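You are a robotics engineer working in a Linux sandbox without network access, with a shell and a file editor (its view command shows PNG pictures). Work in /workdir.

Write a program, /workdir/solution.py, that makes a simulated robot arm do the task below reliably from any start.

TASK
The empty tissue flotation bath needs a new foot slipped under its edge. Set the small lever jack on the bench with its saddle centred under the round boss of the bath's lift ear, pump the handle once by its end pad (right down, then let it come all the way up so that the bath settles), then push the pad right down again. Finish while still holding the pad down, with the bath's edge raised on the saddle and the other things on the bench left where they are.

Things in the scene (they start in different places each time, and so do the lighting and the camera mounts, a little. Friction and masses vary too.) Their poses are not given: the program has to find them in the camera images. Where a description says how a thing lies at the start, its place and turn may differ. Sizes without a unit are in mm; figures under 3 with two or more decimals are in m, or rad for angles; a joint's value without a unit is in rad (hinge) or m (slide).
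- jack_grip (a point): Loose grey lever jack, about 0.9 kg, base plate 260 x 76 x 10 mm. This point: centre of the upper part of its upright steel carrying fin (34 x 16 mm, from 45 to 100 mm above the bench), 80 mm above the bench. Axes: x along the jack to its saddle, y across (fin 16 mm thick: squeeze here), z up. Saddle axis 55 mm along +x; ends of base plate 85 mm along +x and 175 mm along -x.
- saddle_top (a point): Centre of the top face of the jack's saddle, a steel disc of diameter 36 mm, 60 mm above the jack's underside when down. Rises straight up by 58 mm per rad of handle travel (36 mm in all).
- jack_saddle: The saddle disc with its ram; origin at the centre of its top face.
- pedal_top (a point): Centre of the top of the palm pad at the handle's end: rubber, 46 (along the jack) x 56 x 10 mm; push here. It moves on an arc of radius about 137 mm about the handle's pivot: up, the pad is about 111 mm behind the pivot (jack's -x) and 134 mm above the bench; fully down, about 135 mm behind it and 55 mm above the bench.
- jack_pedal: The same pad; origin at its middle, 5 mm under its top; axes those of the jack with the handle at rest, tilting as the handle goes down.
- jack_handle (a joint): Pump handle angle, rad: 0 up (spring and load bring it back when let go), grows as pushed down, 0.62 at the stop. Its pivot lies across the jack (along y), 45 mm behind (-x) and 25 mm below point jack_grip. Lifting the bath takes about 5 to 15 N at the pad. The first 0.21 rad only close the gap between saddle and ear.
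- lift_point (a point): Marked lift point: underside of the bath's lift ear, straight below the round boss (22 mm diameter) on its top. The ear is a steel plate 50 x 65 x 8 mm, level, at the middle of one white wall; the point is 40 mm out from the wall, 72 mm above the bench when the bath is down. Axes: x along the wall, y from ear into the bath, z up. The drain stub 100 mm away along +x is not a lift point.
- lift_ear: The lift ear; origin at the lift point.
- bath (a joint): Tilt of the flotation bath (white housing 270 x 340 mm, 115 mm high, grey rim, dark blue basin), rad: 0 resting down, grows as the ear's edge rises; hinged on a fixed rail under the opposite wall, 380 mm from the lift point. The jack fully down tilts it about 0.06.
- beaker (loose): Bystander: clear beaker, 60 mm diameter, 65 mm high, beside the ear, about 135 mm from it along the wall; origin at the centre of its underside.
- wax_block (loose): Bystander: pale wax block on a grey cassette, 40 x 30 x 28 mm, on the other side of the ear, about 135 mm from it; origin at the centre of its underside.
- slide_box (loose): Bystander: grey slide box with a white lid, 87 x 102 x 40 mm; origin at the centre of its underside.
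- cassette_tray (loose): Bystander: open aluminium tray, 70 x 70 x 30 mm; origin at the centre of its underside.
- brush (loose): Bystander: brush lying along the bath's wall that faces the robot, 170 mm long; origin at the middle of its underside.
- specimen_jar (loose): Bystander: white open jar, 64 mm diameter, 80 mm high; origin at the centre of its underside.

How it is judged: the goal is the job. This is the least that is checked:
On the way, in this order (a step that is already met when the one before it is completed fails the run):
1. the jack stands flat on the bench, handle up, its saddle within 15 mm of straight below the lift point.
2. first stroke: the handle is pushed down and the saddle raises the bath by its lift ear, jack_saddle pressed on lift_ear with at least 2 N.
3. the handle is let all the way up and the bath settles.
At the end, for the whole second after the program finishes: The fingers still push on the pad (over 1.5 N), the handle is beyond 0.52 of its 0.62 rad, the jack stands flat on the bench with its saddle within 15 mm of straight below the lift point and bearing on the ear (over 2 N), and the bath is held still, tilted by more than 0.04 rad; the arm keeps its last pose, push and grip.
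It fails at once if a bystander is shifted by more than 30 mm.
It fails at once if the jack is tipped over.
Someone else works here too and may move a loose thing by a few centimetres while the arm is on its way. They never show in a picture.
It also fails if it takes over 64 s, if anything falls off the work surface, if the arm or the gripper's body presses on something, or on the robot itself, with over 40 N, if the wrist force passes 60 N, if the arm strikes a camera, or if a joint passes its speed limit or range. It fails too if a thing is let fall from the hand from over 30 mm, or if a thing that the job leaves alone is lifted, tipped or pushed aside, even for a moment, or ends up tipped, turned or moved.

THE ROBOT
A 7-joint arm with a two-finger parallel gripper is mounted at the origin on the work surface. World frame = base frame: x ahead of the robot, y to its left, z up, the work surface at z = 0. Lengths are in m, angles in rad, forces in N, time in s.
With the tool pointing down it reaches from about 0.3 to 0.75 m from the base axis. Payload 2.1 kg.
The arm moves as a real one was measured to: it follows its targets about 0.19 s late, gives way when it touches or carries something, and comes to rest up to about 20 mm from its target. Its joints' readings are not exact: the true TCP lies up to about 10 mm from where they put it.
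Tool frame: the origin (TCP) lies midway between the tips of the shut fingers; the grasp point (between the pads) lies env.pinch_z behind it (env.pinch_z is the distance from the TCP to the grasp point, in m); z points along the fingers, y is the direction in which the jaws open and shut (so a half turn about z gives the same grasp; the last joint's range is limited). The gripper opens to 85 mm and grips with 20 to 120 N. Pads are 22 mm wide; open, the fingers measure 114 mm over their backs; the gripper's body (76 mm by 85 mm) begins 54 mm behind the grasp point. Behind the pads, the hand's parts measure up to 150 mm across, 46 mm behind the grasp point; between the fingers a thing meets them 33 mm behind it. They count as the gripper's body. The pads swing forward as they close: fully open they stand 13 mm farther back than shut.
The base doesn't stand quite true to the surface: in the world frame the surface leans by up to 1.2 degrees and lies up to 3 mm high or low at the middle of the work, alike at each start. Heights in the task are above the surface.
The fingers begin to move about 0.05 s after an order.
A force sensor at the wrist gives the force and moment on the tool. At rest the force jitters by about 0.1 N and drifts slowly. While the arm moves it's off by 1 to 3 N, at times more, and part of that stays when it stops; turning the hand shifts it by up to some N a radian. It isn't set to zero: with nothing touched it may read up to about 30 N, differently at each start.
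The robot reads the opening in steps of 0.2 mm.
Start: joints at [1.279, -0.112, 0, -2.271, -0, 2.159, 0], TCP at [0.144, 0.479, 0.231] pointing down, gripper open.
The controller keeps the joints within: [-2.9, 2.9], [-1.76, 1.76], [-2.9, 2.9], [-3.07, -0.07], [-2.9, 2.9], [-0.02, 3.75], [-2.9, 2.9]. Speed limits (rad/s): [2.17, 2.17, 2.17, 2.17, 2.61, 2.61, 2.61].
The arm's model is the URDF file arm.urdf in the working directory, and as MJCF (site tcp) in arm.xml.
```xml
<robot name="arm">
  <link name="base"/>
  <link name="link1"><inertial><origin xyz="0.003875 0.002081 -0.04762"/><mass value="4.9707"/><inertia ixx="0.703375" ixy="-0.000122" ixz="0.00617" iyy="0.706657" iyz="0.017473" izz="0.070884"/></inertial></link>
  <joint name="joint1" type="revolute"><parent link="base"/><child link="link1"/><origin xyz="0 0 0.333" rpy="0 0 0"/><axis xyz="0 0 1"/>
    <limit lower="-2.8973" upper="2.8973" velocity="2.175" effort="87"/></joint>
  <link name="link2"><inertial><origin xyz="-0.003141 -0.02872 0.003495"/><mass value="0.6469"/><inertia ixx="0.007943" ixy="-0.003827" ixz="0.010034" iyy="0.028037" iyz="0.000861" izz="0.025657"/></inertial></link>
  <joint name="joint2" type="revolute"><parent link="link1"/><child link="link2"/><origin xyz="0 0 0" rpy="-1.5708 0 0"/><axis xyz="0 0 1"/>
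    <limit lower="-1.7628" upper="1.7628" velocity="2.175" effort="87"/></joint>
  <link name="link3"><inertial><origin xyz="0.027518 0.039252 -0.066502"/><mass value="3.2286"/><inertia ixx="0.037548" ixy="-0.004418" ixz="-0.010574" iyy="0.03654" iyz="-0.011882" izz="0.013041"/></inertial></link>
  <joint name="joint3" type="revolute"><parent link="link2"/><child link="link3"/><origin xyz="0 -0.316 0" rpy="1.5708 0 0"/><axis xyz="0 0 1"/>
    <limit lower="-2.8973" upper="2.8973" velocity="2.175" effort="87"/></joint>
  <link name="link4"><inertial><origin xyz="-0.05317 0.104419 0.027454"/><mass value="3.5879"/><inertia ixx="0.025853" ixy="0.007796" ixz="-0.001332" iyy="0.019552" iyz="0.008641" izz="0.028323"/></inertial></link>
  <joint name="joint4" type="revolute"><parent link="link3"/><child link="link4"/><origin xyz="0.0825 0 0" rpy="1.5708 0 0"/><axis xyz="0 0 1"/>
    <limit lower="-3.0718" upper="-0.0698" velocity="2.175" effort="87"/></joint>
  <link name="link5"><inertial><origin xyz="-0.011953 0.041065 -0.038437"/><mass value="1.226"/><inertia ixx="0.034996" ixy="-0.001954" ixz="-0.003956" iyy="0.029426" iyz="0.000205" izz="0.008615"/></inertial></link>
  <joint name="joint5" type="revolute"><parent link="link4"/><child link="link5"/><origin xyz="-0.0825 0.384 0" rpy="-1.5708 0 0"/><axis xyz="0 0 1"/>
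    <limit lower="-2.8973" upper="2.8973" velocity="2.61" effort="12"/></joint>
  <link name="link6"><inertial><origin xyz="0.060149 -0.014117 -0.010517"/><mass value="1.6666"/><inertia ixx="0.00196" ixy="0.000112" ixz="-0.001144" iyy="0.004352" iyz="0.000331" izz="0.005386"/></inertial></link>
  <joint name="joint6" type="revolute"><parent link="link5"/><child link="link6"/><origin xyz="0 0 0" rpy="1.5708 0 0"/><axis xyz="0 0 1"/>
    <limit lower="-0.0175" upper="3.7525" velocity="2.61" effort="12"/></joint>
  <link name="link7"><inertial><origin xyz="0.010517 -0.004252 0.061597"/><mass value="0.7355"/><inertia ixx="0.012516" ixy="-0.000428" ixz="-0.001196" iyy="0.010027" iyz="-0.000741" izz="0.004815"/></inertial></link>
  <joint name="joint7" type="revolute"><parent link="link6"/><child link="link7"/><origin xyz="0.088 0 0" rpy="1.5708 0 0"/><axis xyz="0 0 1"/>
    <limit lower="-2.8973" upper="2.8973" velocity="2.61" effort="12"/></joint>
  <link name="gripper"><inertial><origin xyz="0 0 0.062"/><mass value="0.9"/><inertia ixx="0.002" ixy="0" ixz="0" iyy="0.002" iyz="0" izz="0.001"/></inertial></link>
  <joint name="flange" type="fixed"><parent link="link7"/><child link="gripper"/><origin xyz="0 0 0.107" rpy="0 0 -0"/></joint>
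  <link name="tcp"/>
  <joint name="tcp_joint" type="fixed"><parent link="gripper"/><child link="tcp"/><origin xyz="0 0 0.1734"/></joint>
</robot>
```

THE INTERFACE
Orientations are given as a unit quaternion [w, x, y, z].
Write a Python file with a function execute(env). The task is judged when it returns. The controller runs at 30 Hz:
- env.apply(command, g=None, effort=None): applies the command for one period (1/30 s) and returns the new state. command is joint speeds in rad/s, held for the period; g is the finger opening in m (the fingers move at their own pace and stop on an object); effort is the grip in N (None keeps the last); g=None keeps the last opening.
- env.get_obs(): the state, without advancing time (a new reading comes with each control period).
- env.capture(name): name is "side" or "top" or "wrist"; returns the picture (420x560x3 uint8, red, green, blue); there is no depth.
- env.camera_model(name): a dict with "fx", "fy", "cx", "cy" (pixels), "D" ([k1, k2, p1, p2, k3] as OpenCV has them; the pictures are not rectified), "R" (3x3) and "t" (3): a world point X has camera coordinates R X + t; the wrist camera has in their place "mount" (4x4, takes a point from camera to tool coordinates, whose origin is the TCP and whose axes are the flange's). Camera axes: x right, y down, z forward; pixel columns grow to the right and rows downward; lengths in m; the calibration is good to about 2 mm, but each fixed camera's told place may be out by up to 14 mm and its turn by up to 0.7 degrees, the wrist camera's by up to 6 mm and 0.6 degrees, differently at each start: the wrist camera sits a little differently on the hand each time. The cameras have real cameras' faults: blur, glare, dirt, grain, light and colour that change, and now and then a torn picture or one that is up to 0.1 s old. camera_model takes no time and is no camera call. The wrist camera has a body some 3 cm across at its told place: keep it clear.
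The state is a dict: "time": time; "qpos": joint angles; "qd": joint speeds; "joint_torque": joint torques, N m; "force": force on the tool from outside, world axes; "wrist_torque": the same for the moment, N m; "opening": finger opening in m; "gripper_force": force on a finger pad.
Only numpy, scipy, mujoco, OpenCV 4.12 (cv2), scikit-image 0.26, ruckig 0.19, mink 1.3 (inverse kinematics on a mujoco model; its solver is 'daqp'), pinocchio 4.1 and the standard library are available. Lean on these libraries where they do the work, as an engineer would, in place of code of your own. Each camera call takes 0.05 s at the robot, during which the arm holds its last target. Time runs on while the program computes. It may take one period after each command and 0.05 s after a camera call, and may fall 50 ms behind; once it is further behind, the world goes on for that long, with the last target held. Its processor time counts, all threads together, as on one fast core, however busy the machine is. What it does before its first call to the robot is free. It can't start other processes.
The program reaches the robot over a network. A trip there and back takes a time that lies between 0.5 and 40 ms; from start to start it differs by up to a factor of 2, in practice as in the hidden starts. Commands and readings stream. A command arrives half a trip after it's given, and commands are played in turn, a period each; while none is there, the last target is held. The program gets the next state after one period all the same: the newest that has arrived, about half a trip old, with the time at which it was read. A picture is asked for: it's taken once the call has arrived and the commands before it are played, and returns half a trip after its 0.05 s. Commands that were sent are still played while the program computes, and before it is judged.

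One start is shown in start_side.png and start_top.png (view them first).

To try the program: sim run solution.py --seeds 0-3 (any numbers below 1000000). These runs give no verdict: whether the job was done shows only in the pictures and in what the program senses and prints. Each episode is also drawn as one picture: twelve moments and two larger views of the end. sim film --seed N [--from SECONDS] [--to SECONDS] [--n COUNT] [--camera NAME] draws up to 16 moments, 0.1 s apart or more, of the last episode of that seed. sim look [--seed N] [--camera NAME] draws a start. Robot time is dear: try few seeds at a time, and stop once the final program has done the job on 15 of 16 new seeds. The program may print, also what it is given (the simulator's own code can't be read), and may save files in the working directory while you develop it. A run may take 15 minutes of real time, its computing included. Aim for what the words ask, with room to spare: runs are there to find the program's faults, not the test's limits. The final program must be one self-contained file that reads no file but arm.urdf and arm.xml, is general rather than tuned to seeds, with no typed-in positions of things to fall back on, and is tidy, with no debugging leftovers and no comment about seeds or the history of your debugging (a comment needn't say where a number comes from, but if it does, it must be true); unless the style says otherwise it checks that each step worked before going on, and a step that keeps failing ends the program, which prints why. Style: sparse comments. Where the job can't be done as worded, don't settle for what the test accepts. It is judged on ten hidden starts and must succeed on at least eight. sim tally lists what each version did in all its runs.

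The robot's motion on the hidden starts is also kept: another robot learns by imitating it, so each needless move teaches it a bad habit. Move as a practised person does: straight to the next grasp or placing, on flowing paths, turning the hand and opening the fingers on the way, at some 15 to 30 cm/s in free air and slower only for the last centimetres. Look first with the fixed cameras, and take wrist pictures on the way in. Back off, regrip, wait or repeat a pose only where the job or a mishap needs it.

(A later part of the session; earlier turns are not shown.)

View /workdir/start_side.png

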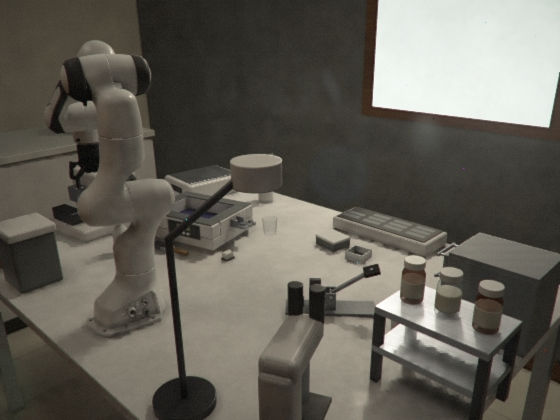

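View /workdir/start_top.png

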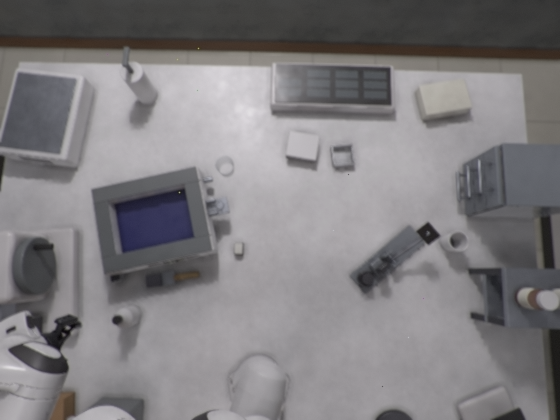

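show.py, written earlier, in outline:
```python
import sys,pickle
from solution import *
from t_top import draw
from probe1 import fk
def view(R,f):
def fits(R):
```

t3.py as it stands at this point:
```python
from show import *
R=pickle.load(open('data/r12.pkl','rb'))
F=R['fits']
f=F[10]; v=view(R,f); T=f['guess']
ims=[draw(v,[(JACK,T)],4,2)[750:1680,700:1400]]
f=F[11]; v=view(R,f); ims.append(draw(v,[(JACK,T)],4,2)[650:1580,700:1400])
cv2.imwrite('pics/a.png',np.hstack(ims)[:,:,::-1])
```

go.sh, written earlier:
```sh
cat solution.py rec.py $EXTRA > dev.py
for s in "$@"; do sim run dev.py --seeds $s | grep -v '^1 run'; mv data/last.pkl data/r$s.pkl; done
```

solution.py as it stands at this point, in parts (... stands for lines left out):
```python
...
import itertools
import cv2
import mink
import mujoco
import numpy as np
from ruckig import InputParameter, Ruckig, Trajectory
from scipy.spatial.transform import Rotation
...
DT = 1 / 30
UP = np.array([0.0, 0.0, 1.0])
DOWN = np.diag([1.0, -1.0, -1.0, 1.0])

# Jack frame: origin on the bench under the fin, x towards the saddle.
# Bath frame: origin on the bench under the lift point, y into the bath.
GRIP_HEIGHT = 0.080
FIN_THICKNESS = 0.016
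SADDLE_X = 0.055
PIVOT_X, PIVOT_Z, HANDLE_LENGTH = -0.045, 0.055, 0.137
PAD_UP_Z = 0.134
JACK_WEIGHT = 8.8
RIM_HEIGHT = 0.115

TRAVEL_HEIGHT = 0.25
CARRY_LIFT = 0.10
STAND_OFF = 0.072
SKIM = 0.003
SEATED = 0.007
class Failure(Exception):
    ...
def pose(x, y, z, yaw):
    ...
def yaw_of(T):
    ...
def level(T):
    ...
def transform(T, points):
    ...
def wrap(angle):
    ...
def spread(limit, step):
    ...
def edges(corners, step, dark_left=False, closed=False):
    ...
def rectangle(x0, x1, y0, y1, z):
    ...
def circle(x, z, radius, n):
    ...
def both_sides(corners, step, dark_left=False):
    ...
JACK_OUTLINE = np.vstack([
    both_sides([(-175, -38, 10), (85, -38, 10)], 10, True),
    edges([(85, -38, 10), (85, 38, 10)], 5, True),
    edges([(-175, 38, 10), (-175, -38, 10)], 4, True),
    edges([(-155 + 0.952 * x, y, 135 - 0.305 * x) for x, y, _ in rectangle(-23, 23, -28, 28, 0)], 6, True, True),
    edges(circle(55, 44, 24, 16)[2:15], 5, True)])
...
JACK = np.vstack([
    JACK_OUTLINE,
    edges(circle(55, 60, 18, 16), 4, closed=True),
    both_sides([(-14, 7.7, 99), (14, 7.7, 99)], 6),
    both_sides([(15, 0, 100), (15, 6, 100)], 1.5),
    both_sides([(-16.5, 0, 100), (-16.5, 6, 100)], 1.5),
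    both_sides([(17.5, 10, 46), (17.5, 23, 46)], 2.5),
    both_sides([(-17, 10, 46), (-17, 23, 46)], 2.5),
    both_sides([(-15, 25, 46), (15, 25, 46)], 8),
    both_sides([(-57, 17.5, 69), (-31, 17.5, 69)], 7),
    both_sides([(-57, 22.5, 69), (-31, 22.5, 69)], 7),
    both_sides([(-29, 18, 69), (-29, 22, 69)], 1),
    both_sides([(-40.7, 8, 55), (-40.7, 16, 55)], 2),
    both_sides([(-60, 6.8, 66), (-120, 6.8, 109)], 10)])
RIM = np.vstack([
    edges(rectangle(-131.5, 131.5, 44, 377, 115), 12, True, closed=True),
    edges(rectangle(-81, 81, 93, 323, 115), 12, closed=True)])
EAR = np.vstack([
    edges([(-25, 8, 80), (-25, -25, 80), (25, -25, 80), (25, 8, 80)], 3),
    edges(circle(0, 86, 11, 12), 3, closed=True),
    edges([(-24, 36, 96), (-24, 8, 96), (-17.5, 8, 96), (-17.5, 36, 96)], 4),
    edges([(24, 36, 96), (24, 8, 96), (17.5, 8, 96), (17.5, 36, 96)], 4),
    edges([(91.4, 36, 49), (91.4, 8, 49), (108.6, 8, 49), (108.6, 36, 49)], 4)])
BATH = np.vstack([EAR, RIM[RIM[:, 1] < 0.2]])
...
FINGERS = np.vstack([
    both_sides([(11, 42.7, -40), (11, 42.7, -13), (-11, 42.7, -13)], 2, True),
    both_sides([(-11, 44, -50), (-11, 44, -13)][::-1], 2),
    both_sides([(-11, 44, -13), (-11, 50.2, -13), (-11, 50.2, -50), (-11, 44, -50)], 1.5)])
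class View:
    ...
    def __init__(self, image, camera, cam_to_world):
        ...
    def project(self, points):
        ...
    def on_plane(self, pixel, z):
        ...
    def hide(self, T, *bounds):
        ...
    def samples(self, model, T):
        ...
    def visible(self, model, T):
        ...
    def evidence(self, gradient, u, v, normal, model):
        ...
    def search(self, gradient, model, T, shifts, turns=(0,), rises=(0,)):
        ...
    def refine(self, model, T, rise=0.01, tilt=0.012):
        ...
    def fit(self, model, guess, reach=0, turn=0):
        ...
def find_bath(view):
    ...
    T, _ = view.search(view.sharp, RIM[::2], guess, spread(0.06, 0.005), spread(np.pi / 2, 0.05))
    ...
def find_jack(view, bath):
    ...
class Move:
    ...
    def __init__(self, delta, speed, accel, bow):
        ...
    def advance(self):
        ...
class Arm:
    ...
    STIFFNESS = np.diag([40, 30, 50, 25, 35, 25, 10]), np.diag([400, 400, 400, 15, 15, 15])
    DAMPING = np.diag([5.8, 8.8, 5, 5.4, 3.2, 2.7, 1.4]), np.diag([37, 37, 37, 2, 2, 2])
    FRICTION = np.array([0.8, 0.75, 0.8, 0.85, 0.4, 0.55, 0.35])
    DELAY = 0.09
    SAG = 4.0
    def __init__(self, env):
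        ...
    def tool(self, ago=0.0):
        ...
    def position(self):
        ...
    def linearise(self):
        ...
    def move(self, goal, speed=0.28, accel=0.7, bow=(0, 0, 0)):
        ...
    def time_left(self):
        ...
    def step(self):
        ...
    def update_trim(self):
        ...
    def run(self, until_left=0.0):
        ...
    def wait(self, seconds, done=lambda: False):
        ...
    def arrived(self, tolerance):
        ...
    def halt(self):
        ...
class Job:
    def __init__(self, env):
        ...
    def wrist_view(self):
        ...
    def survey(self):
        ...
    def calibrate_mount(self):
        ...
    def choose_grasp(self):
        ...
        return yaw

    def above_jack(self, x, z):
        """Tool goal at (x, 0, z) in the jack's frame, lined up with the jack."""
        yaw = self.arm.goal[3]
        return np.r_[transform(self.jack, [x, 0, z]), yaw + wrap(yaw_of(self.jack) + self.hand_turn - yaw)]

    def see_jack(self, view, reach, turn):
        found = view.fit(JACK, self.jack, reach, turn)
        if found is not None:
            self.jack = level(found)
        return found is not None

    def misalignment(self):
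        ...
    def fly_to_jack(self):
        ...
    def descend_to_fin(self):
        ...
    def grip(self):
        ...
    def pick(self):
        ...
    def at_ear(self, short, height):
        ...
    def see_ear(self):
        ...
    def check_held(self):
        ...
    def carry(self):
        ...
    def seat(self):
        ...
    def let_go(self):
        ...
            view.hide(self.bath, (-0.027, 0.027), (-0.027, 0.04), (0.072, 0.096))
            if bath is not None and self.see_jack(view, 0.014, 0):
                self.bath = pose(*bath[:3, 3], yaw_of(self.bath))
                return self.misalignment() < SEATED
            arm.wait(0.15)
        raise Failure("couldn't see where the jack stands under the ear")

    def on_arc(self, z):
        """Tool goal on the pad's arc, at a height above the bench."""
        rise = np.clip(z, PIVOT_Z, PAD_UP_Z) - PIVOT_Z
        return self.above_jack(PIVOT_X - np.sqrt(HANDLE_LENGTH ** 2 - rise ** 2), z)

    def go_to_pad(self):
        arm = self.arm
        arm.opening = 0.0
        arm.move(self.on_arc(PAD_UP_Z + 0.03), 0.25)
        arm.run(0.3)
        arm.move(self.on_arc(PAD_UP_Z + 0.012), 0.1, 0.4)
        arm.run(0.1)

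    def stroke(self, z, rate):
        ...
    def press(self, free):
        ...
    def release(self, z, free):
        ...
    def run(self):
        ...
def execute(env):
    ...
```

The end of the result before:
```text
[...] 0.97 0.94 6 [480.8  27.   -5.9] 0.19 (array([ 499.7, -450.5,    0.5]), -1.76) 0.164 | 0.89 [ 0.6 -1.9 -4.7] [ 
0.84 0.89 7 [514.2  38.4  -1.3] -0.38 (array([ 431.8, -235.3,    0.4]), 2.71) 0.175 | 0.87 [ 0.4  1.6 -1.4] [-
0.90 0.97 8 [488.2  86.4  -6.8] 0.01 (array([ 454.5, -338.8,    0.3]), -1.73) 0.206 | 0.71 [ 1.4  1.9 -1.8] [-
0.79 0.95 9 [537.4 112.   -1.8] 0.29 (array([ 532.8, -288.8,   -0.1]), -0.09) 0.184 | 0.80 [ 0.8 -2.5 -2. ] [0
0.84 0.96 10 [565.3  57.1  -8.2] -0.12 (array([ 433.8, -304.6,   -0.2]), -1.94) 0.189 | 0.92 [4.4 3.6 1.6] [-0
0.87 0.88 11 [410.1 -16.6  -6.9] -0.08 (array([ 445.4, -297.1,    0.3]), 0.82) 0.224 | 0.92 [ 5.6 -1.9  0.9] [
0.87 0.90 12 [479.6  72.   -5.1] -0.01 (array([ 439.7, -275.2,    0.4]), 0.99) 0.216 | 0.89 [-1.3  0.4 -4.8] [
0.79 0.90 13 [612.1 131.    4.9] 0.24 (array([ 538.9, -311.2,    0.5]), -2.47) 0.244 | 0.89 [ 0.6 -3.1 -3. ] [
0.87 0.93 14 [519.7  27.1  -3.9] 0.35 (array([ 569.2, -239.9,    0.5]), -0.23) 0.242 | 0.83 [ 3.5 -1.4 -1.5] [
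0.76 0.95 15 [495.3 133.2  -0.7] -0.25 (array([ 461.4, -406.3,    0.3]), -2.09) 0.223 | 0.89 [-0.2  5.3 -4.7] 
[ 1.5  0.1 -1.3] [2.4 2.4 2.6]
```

```bash
cd /workdir; python - <<'E'
s=open('solution.py').read()
a=s.index('    def see_jack'); 
s=s[:a]+'''    def fit_jack(self, view, guess, reach=0, turn=0):
        view.hide(self.bath, (-0.026, 0.026), (-0.026, 0.04), (0.072, 0.08))
        return view.fit(JACK, guess, reach, turn)

    def ear_in_view(self):
        camera = self.arm.tool() @ self.mount
        x, y, z = transform(np.linalg.inv(camera), transform(self.bath, [0, 0, 0.08]))
        behind_ear = transform(np.linalg.inv(self.bath), camera[:3, 3])[1]
        return behind_ear < 0.02 or (behind_ear < 0.09 and y < 0.13 * z)

    def fly_to_jack(self):
        """One sweep to above the jack, bowed so that the wrist camera passes over the ear."""
        arm = self.arm
        start, end = arm.goal[:3], np.r_[self.jack[:2, 3], TRAVEL_HEIGHT]
        aside = np.cross(UP, end - start) / np.linalg.norm((end - start)[:2])
        offset = (self.bath[:3, 3] - start) @ aside
        arm.move([*end, self.choose_grasp()], bow=aside * (offset - np.clip(offset, -0.05, 0.05)))
        arm.wait(arm.time_left(), self.ear_in_view)

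        sightings = []
        for _ in range(5):
            found = self.wrist_view()[0].fit(BATH, self.bath, 0.056)
            if found is not None:
                sightings.append(np.r_[found[:3, 3], yaw_of(found)])
            if len(sightings) == 3 or (len(sightings) == 2 and np.linalg.norm(np.subtract(*sightings)[:3]) < 0.004):
                break
            arm.wait(0.13)
        if not sightings:
            raise Failure("the wrist camera didn't find the lift ear")
        bath = pose(*np.median(sightings, axis=0))
        # The top camera's error is much the same at the jack.
        self.jack[:3, 3] += bath[:3, 3] - self.bath[:3, 3]
        self.bath = bath
        arm.run(0.85)

    def descend_to_fin(self):
        """Come down over the fin, following the jack in the wrist pictures. False if the way is blocked."""
        arm = self.arm
        hover = 0.11
        arm.move(self.above_jack(0, hover), 0.17, 0.5)
        for _ in range(8):
            arm.wait(0.3)
            found = self.fit_jack(self.wrist_view()[0], self.jack, 0.072, 0.35)
            if found is None:
                continue
            shift = np.linalg.norm(found[:3, 3] - self.jack[:3, 3])
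            self.jack = level(found)
            arm.move(self.above_jack(0, hover), 0.15, 0.6)
            if shift < 0.009 and arm.position()[2] - self.jack[2, 3] < hover + 0.075:
                break
        else:
            raise Failure("the wrist camera didn't get a steady fix on the jack")
        arm.opening = 0.06
        arm.wait(1.0, lambda: arm.ref[2] - arm.goal[2] < 0.018)
        free = arm.force[2]
        arm.move(self.above_jack(0, GRIP_HEIGHT - self.env.pinch_z), 0.10, 0.4)
        arm.wait(2.0, lambda: arm.arrived(0.005) or arm.force[2] - free > 8)
        return arm.force[2] - free <= 8

    def holding(self):
        return abs(self.arm.obs["opening"] - FIN_THICKNESS) < 0.004

    def grip(self):
        """Close on the fin and note where the jack sits in the hand."""
        arm = self.arm
        arm.opening, arm.effort, arm.trimming = 0.0, 100, False
        arm.wait(1.0, lambda: arm.obs["gripper_force"] > 40)
        if not self.holding():
            return False
        view, tool = self.wrist_view()
        x, _, z = transform(np.linalg.inv(tool), self.jack[:3, 3])
        self.held = pose(x, 0, z, self.hand_turn) @ DOWN
        found = self.fit_jack(view, tool @ self.held)
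        if found is not None:
            self.held = np.linalg.inv(tool) @ found
        return True

    def pick(self):
        arm = self.arm
        for _ in range(3):
            if self.descend_to_fin() and self.grip():
                arm.lift_goal, arm.trimming = JACK_WEIGHT, True
                return
            arm.halt()
            arm.opening, arm.trimming = 0.085, True
            arm.wait(0.4)
            arm.move(self.above_jack(0, 0.2))
            arm.run(0.2)
        raise Failure("couldn't grip the jack's fin")

    def at_ear(self, short, height):
        """Tool goal that puts the held saddle short of the lift point, the jack at a height above the bench."""
        yaw = wrap(yaw_of(self.bath) + np.pi / 2 + yaw_of(self.held) - self.hand_turn) - self.hand_turn
        saddle = transform(pose(0, 0, 0, yaw) @ DOWN @ self.held, [SADDLE_X, 0, SADDLE_Z])
        return np.r_[transform(self.bath, [0, -short, SADDLE_Z + height]) - saddle, yaw]

    def carry(self):
        """Lift the jack over the other things, turn it on the way, and bring it down in front of the ear."""
        arm = self.arm
        arm.move(arm.goal + [0, 0, CARRY_LIFT, 0], 0.22)
        arm.run(0.42)
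        arm.move(self.at_ear(STAND_OFF, CARRY_LIFT), 0.26, 0.6)
        arm.run(0.55)
        arm.move(self.at_ear(STAND_OFF, SKIM), 0.16, 0.5)
        arm.run(0.42)
        if not self.holding():
            raise Failure("the jack slipped from the fingers")

    def seat(self):
        """Slide the saddle under the ear, just clear of the bench, and set the jack down."""
        arm = self.arm
        arm.move(self.at_ear(0, SKIM), 0.08, 0.3)
        # Only a camera on the saddle's side sees the ear from here.
        for time_left in (0.65, 0.2) if self.hand_turn else ():
            arm.run(time_left)
            found = self.wrist_view()[0].fit(BATH, self.bath)
            if found is not None:
                self.bath = pose(*found[:3, 3], yaw_of(self.bath))
                arm.move(self.at_ear(0, SKIM), 0.05, 0.5)
        arm.wait(arm.time_left() + 0.7, lambda: arm.arrived(0.003))

        carried = arm.force[2]
        arm.trimming = False
        arm.move(self.at_ear(0, -0.016), 0.025, 0.4)
        arm.wait(1.2, lambda: arm.force[2] - carried > 2.5)
        arm.halt()
        arm.lift_goal = 0.0
        if not arm.wait(0.6, lambda: arm.force[2] - carried > 0.5 * JACK_WEIGHT):
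            raise Failure("the bench didn't take the jack's weight")
        self.jack = level(arm.tool() @ self.held)

    def let_go(self):
        """Open, rise, and look at jack and ear together. True if the saddle is under the boss."""
        arm = self.arm
        arm.opening = 0.065
        arm.wait(1.0, lambda: arm.obs["opening"] > 0.022)
        arm.trimming = True
        arm.move(self.above_jack(0, PAD_UP_Z + 0.026), 0.2)
        arm.wait(1.0, lambda: arm.position()[2] > self.jack[2, 3] + 0.088)
        for _ in range(5):
            view, _ = self.wrist_view()
            bath = view.fit(BATH, self.bath, 0.016)
            self.bath = self.bath if bath is None else pose(*bath[:3, 3], yaw_of(self.bath))
            jack = self.fit_jack(view, self.jack, 0.016)
            if bath is not None and jack is not None:
                self.jack = pose(*jack[:2, 3], self.jack[2, 3], yaw_of(jack))
                self.bath[2, 3] = self.jack[2, 3]
                saddle = transform(jack, [SADDLE_X, 0, SADDLE_Z])
                return np.linalg.norm(transform(np.linalg.inv(bath), saddle)[:2]) < SEATED
            arm.wait(0.15)
        raise Failure("couldn't see where the jack stands under the ear")

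'''+s[s.index('    def on_arc'):]
s=s.replace("SADDLE_X = 0.055","SADDLE_X, SADDLE_Z = 0.055, 0.060")
s=s.replace("""        arm.move(self.on_arc(PAD_UP_Z + 0.03), 0.25)
        arm.run(0.3)
        arm.move(self.on_arc(PAD_UP_Z + 0.012), 0.1, 0.4)
        arm.run(0.1)
""","""        arm.move(self.on_arc(PAD_UP_Z + 0.026), 0.25)
        arm.run(0.25)
""")
open('solution.py','w').write(s)
E
bash go.sh 12; python show.py 12
```

View /workdir/pics/b.png

```text
seed 12: ran (20.86 s, 0.17 s of it while the program computed)
  peaks (forces smoothed over 0.04 s; joint_speed as a share of its limit): {'wrist_N': 25.46, 'joint_speed': 0.3}
  printed:
    A survey@0.0 calibr@0.0 fly_to@0.0 descen@3.3 grip@5.5 carry@6.0 seat@8.2 let_go@11.4 go_to_@12.2 press@13.2 releas@14.8 press@16.5 mis [array([-6. ,  0.3,  0. ])]
seed 12 drawn, picture: /workdir/pics/film_19_12.png
2.51 fly_to_j bath tcp [421.7  74.2 239.9] v0.28 guess [479.6  72.   -5.1] -> [485.3  57.8  -0.1] [0.1 0.2 2.4] 0.68  28ms
2.72 fly_to_j bath tcp [432.3  30.6 241.1] v0.18 guess [479.6  72.   -5.1] -> [485.1  56.9  -6.5] [ 0.3 -0.2  1.3] 0.81  28ms
2.93 fly_to_j bath tcp [439.4  -5.2 241.9] v0.18 guess [479.6  72.   -5.1] -> [484.2  55.   -9.3] [ 0.2 -0.3  0.5] 0.84  24ms
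3.65 descend_ jack tcp [ 448.7 -177.5  244.2] v0.29 guess [ 445.1 -290.3   -1. ] -> [ 446.6 -294.3    7.2] [ 0.7 -0.3 58.4] 0.76  58ms
4.03 descend_ jack tcp [ 446.  -255.4  214.4] v0.25 guess [ 446.6 -294.3    7.2] -> [ 444.  -296.7    1.7] [ 0.3 -0.2 58.6] 0.83  78ms
4.45 descend_ jack tcp [ 443.9 -292.7  167.3] v0.17 guess [ 444.  -296.7    1.7] -> [ 442.  -298.7   -4. ] [-0.3  0.6 58.9] 0.84  64ms
6.00 grip     jack tcp [ 441.7 -297.6   56. ] v0.01 guess [ 441.4 -298.4   -4. ] -> [ 444.1 -295.7   -4. ] [-0.   0.7 59.6] 0.72  20ms
8.95 seat     bath tcp [487.  -47.5  57.8] v0.09 guess [485.1  56.9  -6.5] -> [476.9  61.8 -14.5] [-0.   0.   0.9] 0.70  12ms
9.49 seat     bath tcp [485.6  -7.5  57.5] v0.08 guess [476.9  61.8 -14.5] -> [478.6  60.4  -2.9] [-0.1 -0.5  3. ] 0.85  19ms
12.23 let_go   bath tcp [472.4   2.8 107.6] v0.23 guess [478.6  60.4  -2.9] -> [479.8  59.5  -3. ] [-0.5 -0.3  2.4] 0.91  20ms
12.23 let_go   jack tcp [472.4   2.8 107.6] v0.23 guess [476.8   5.5  -2.8] -> [474.4   4.7  -4. ] [-0.7  0.  90.6] 0.90  20ms
```

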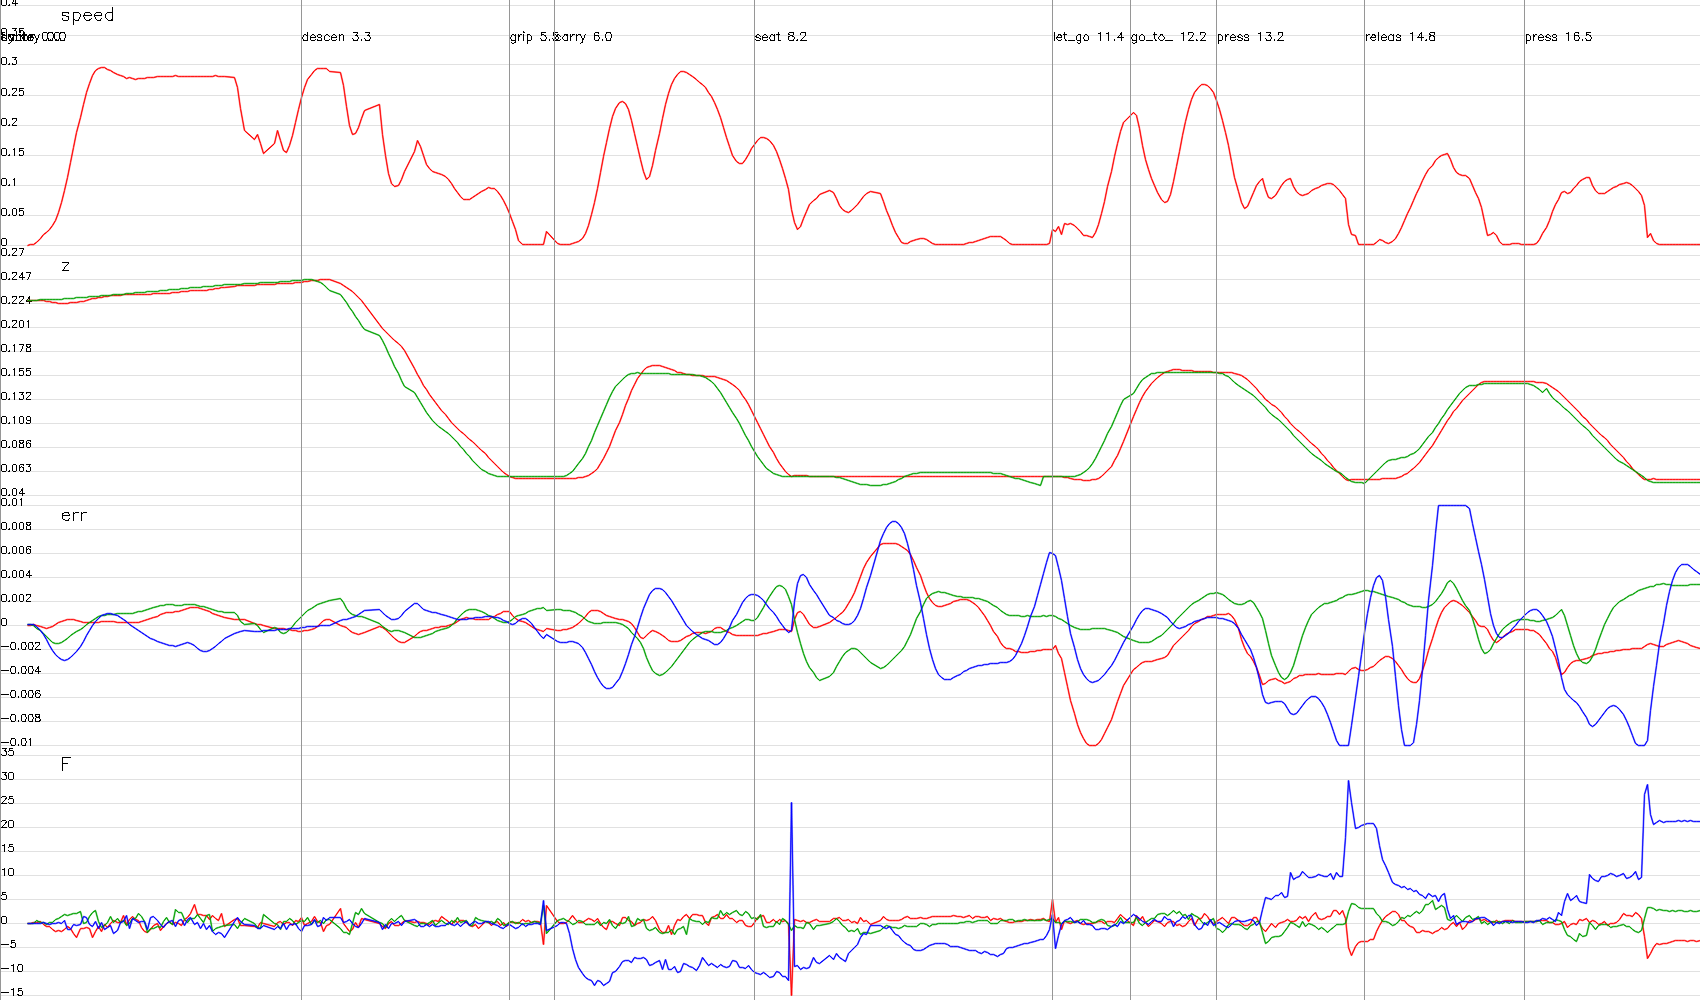

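```bash
cd /workdir; cat > t3.py <<'E'
from show import *
R=pickle.load(open('data/r12.pkl','rb'))
F=R['fits']; ims=[]
for i in (0,2,3,4):
    f=F[i]; v=view(R,f); ims.append(draw(v,[(JACK if f['name']=='jack' else BATH,f['last'][0])],1.8,1.4))
cv2.imwrite('pics/a.png',np.vstack([np.hstack(ims[:2]),np.hstack(ims[2:])])[:,:,::-1])
S=R['steps']; t=np.array([s[0]['time'] for s in S])
for f in F: i=np.searchsorted(t,f['obs']['time']-1e-6); print('%.3f %.3f %.3f %.3f'%(t[i-1],f['obs']['time'],t[i],t[i+1]), np.array(S[i-1][0]['qd'])*100,f['obs']['qd']*100)
E
python t3.py
```

View /workdir/pics/a.png

```text
2.433 2.508 2.542 2.575 [-65.4   4.5  -0.    7.4  -0.1  -2.6  52.9] [-65.    6.5  -0.    9.2  -0.   -2.3  53. ]
2.642 2.717 2.750 2.783 [-41.2   7.6   0.1   8.3  -0.2  -1.6  32.7] [-40.7   8.4   0.4   8.7  -0.   -0.9  50. ]
2.850 2.933 2.967 3.000 [-33.5   8.6   0.3   8.9  -0.3  -1.4  31.3] [-41.8   9.8   1.2  11.   -0.   -1.8  47.4]
3.567 3.650 3.683 3.717 [-58.   28.   -0.   27.    0.   -0.3  51.7] [-56.   32.8  -0.3  25.4   0.    6.4  52.5]
3.950 4.025 4.108 4.142 [-36.2  37.9   0.   14.1  -0.   25.8  27.6] [-37.   40.7  -0.2  13.5   0.2  28.7  14.9]
4.375 4.450 4.483 4.517 [ -4.9  21.3  -0.4 -10.8  -0.1  37.1  -0.1] [ -4.1  26.9  -0.2 -14.1  -0.   43.3  -0.8]
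5.917 6.000 6.033 6.067 [-0.1 -5.  -0.   1.7  2.3 -1.6 -5.1] [-0.2  0.7  0.  -0.4  1.1 -0.8 -0.1]
8.867 8.950 8.983 9.017 [17.4 -1.  -0.1 -1.2  0.2 -0.1 16.7] [18.8 -0.9 -0.  -1.2  0.6  0.6 18.6]
9.417 9.492 9.525 9.558 [18.  -5.2  0.2 -7.9 -0.2  4.  16.3] [16.6 -4.6 -0.2 -6.8 -0.1  0.8 15. ]
12.158 12.233 12.267 12.300 [ -0.2 -45.1   0.4  10.8   0.2 -50.6   0.2] [  0.1 -47.3   0.9  12.5   0.1 -54.2   0.2]
12.158 12.233 12.267 12.300 [ -0.2 -45.1   0.4  10.8   0.2 -50.6   0.2] [  0.1 -47.3   0.9  12.5   0.1 -54.2   0.2]
```

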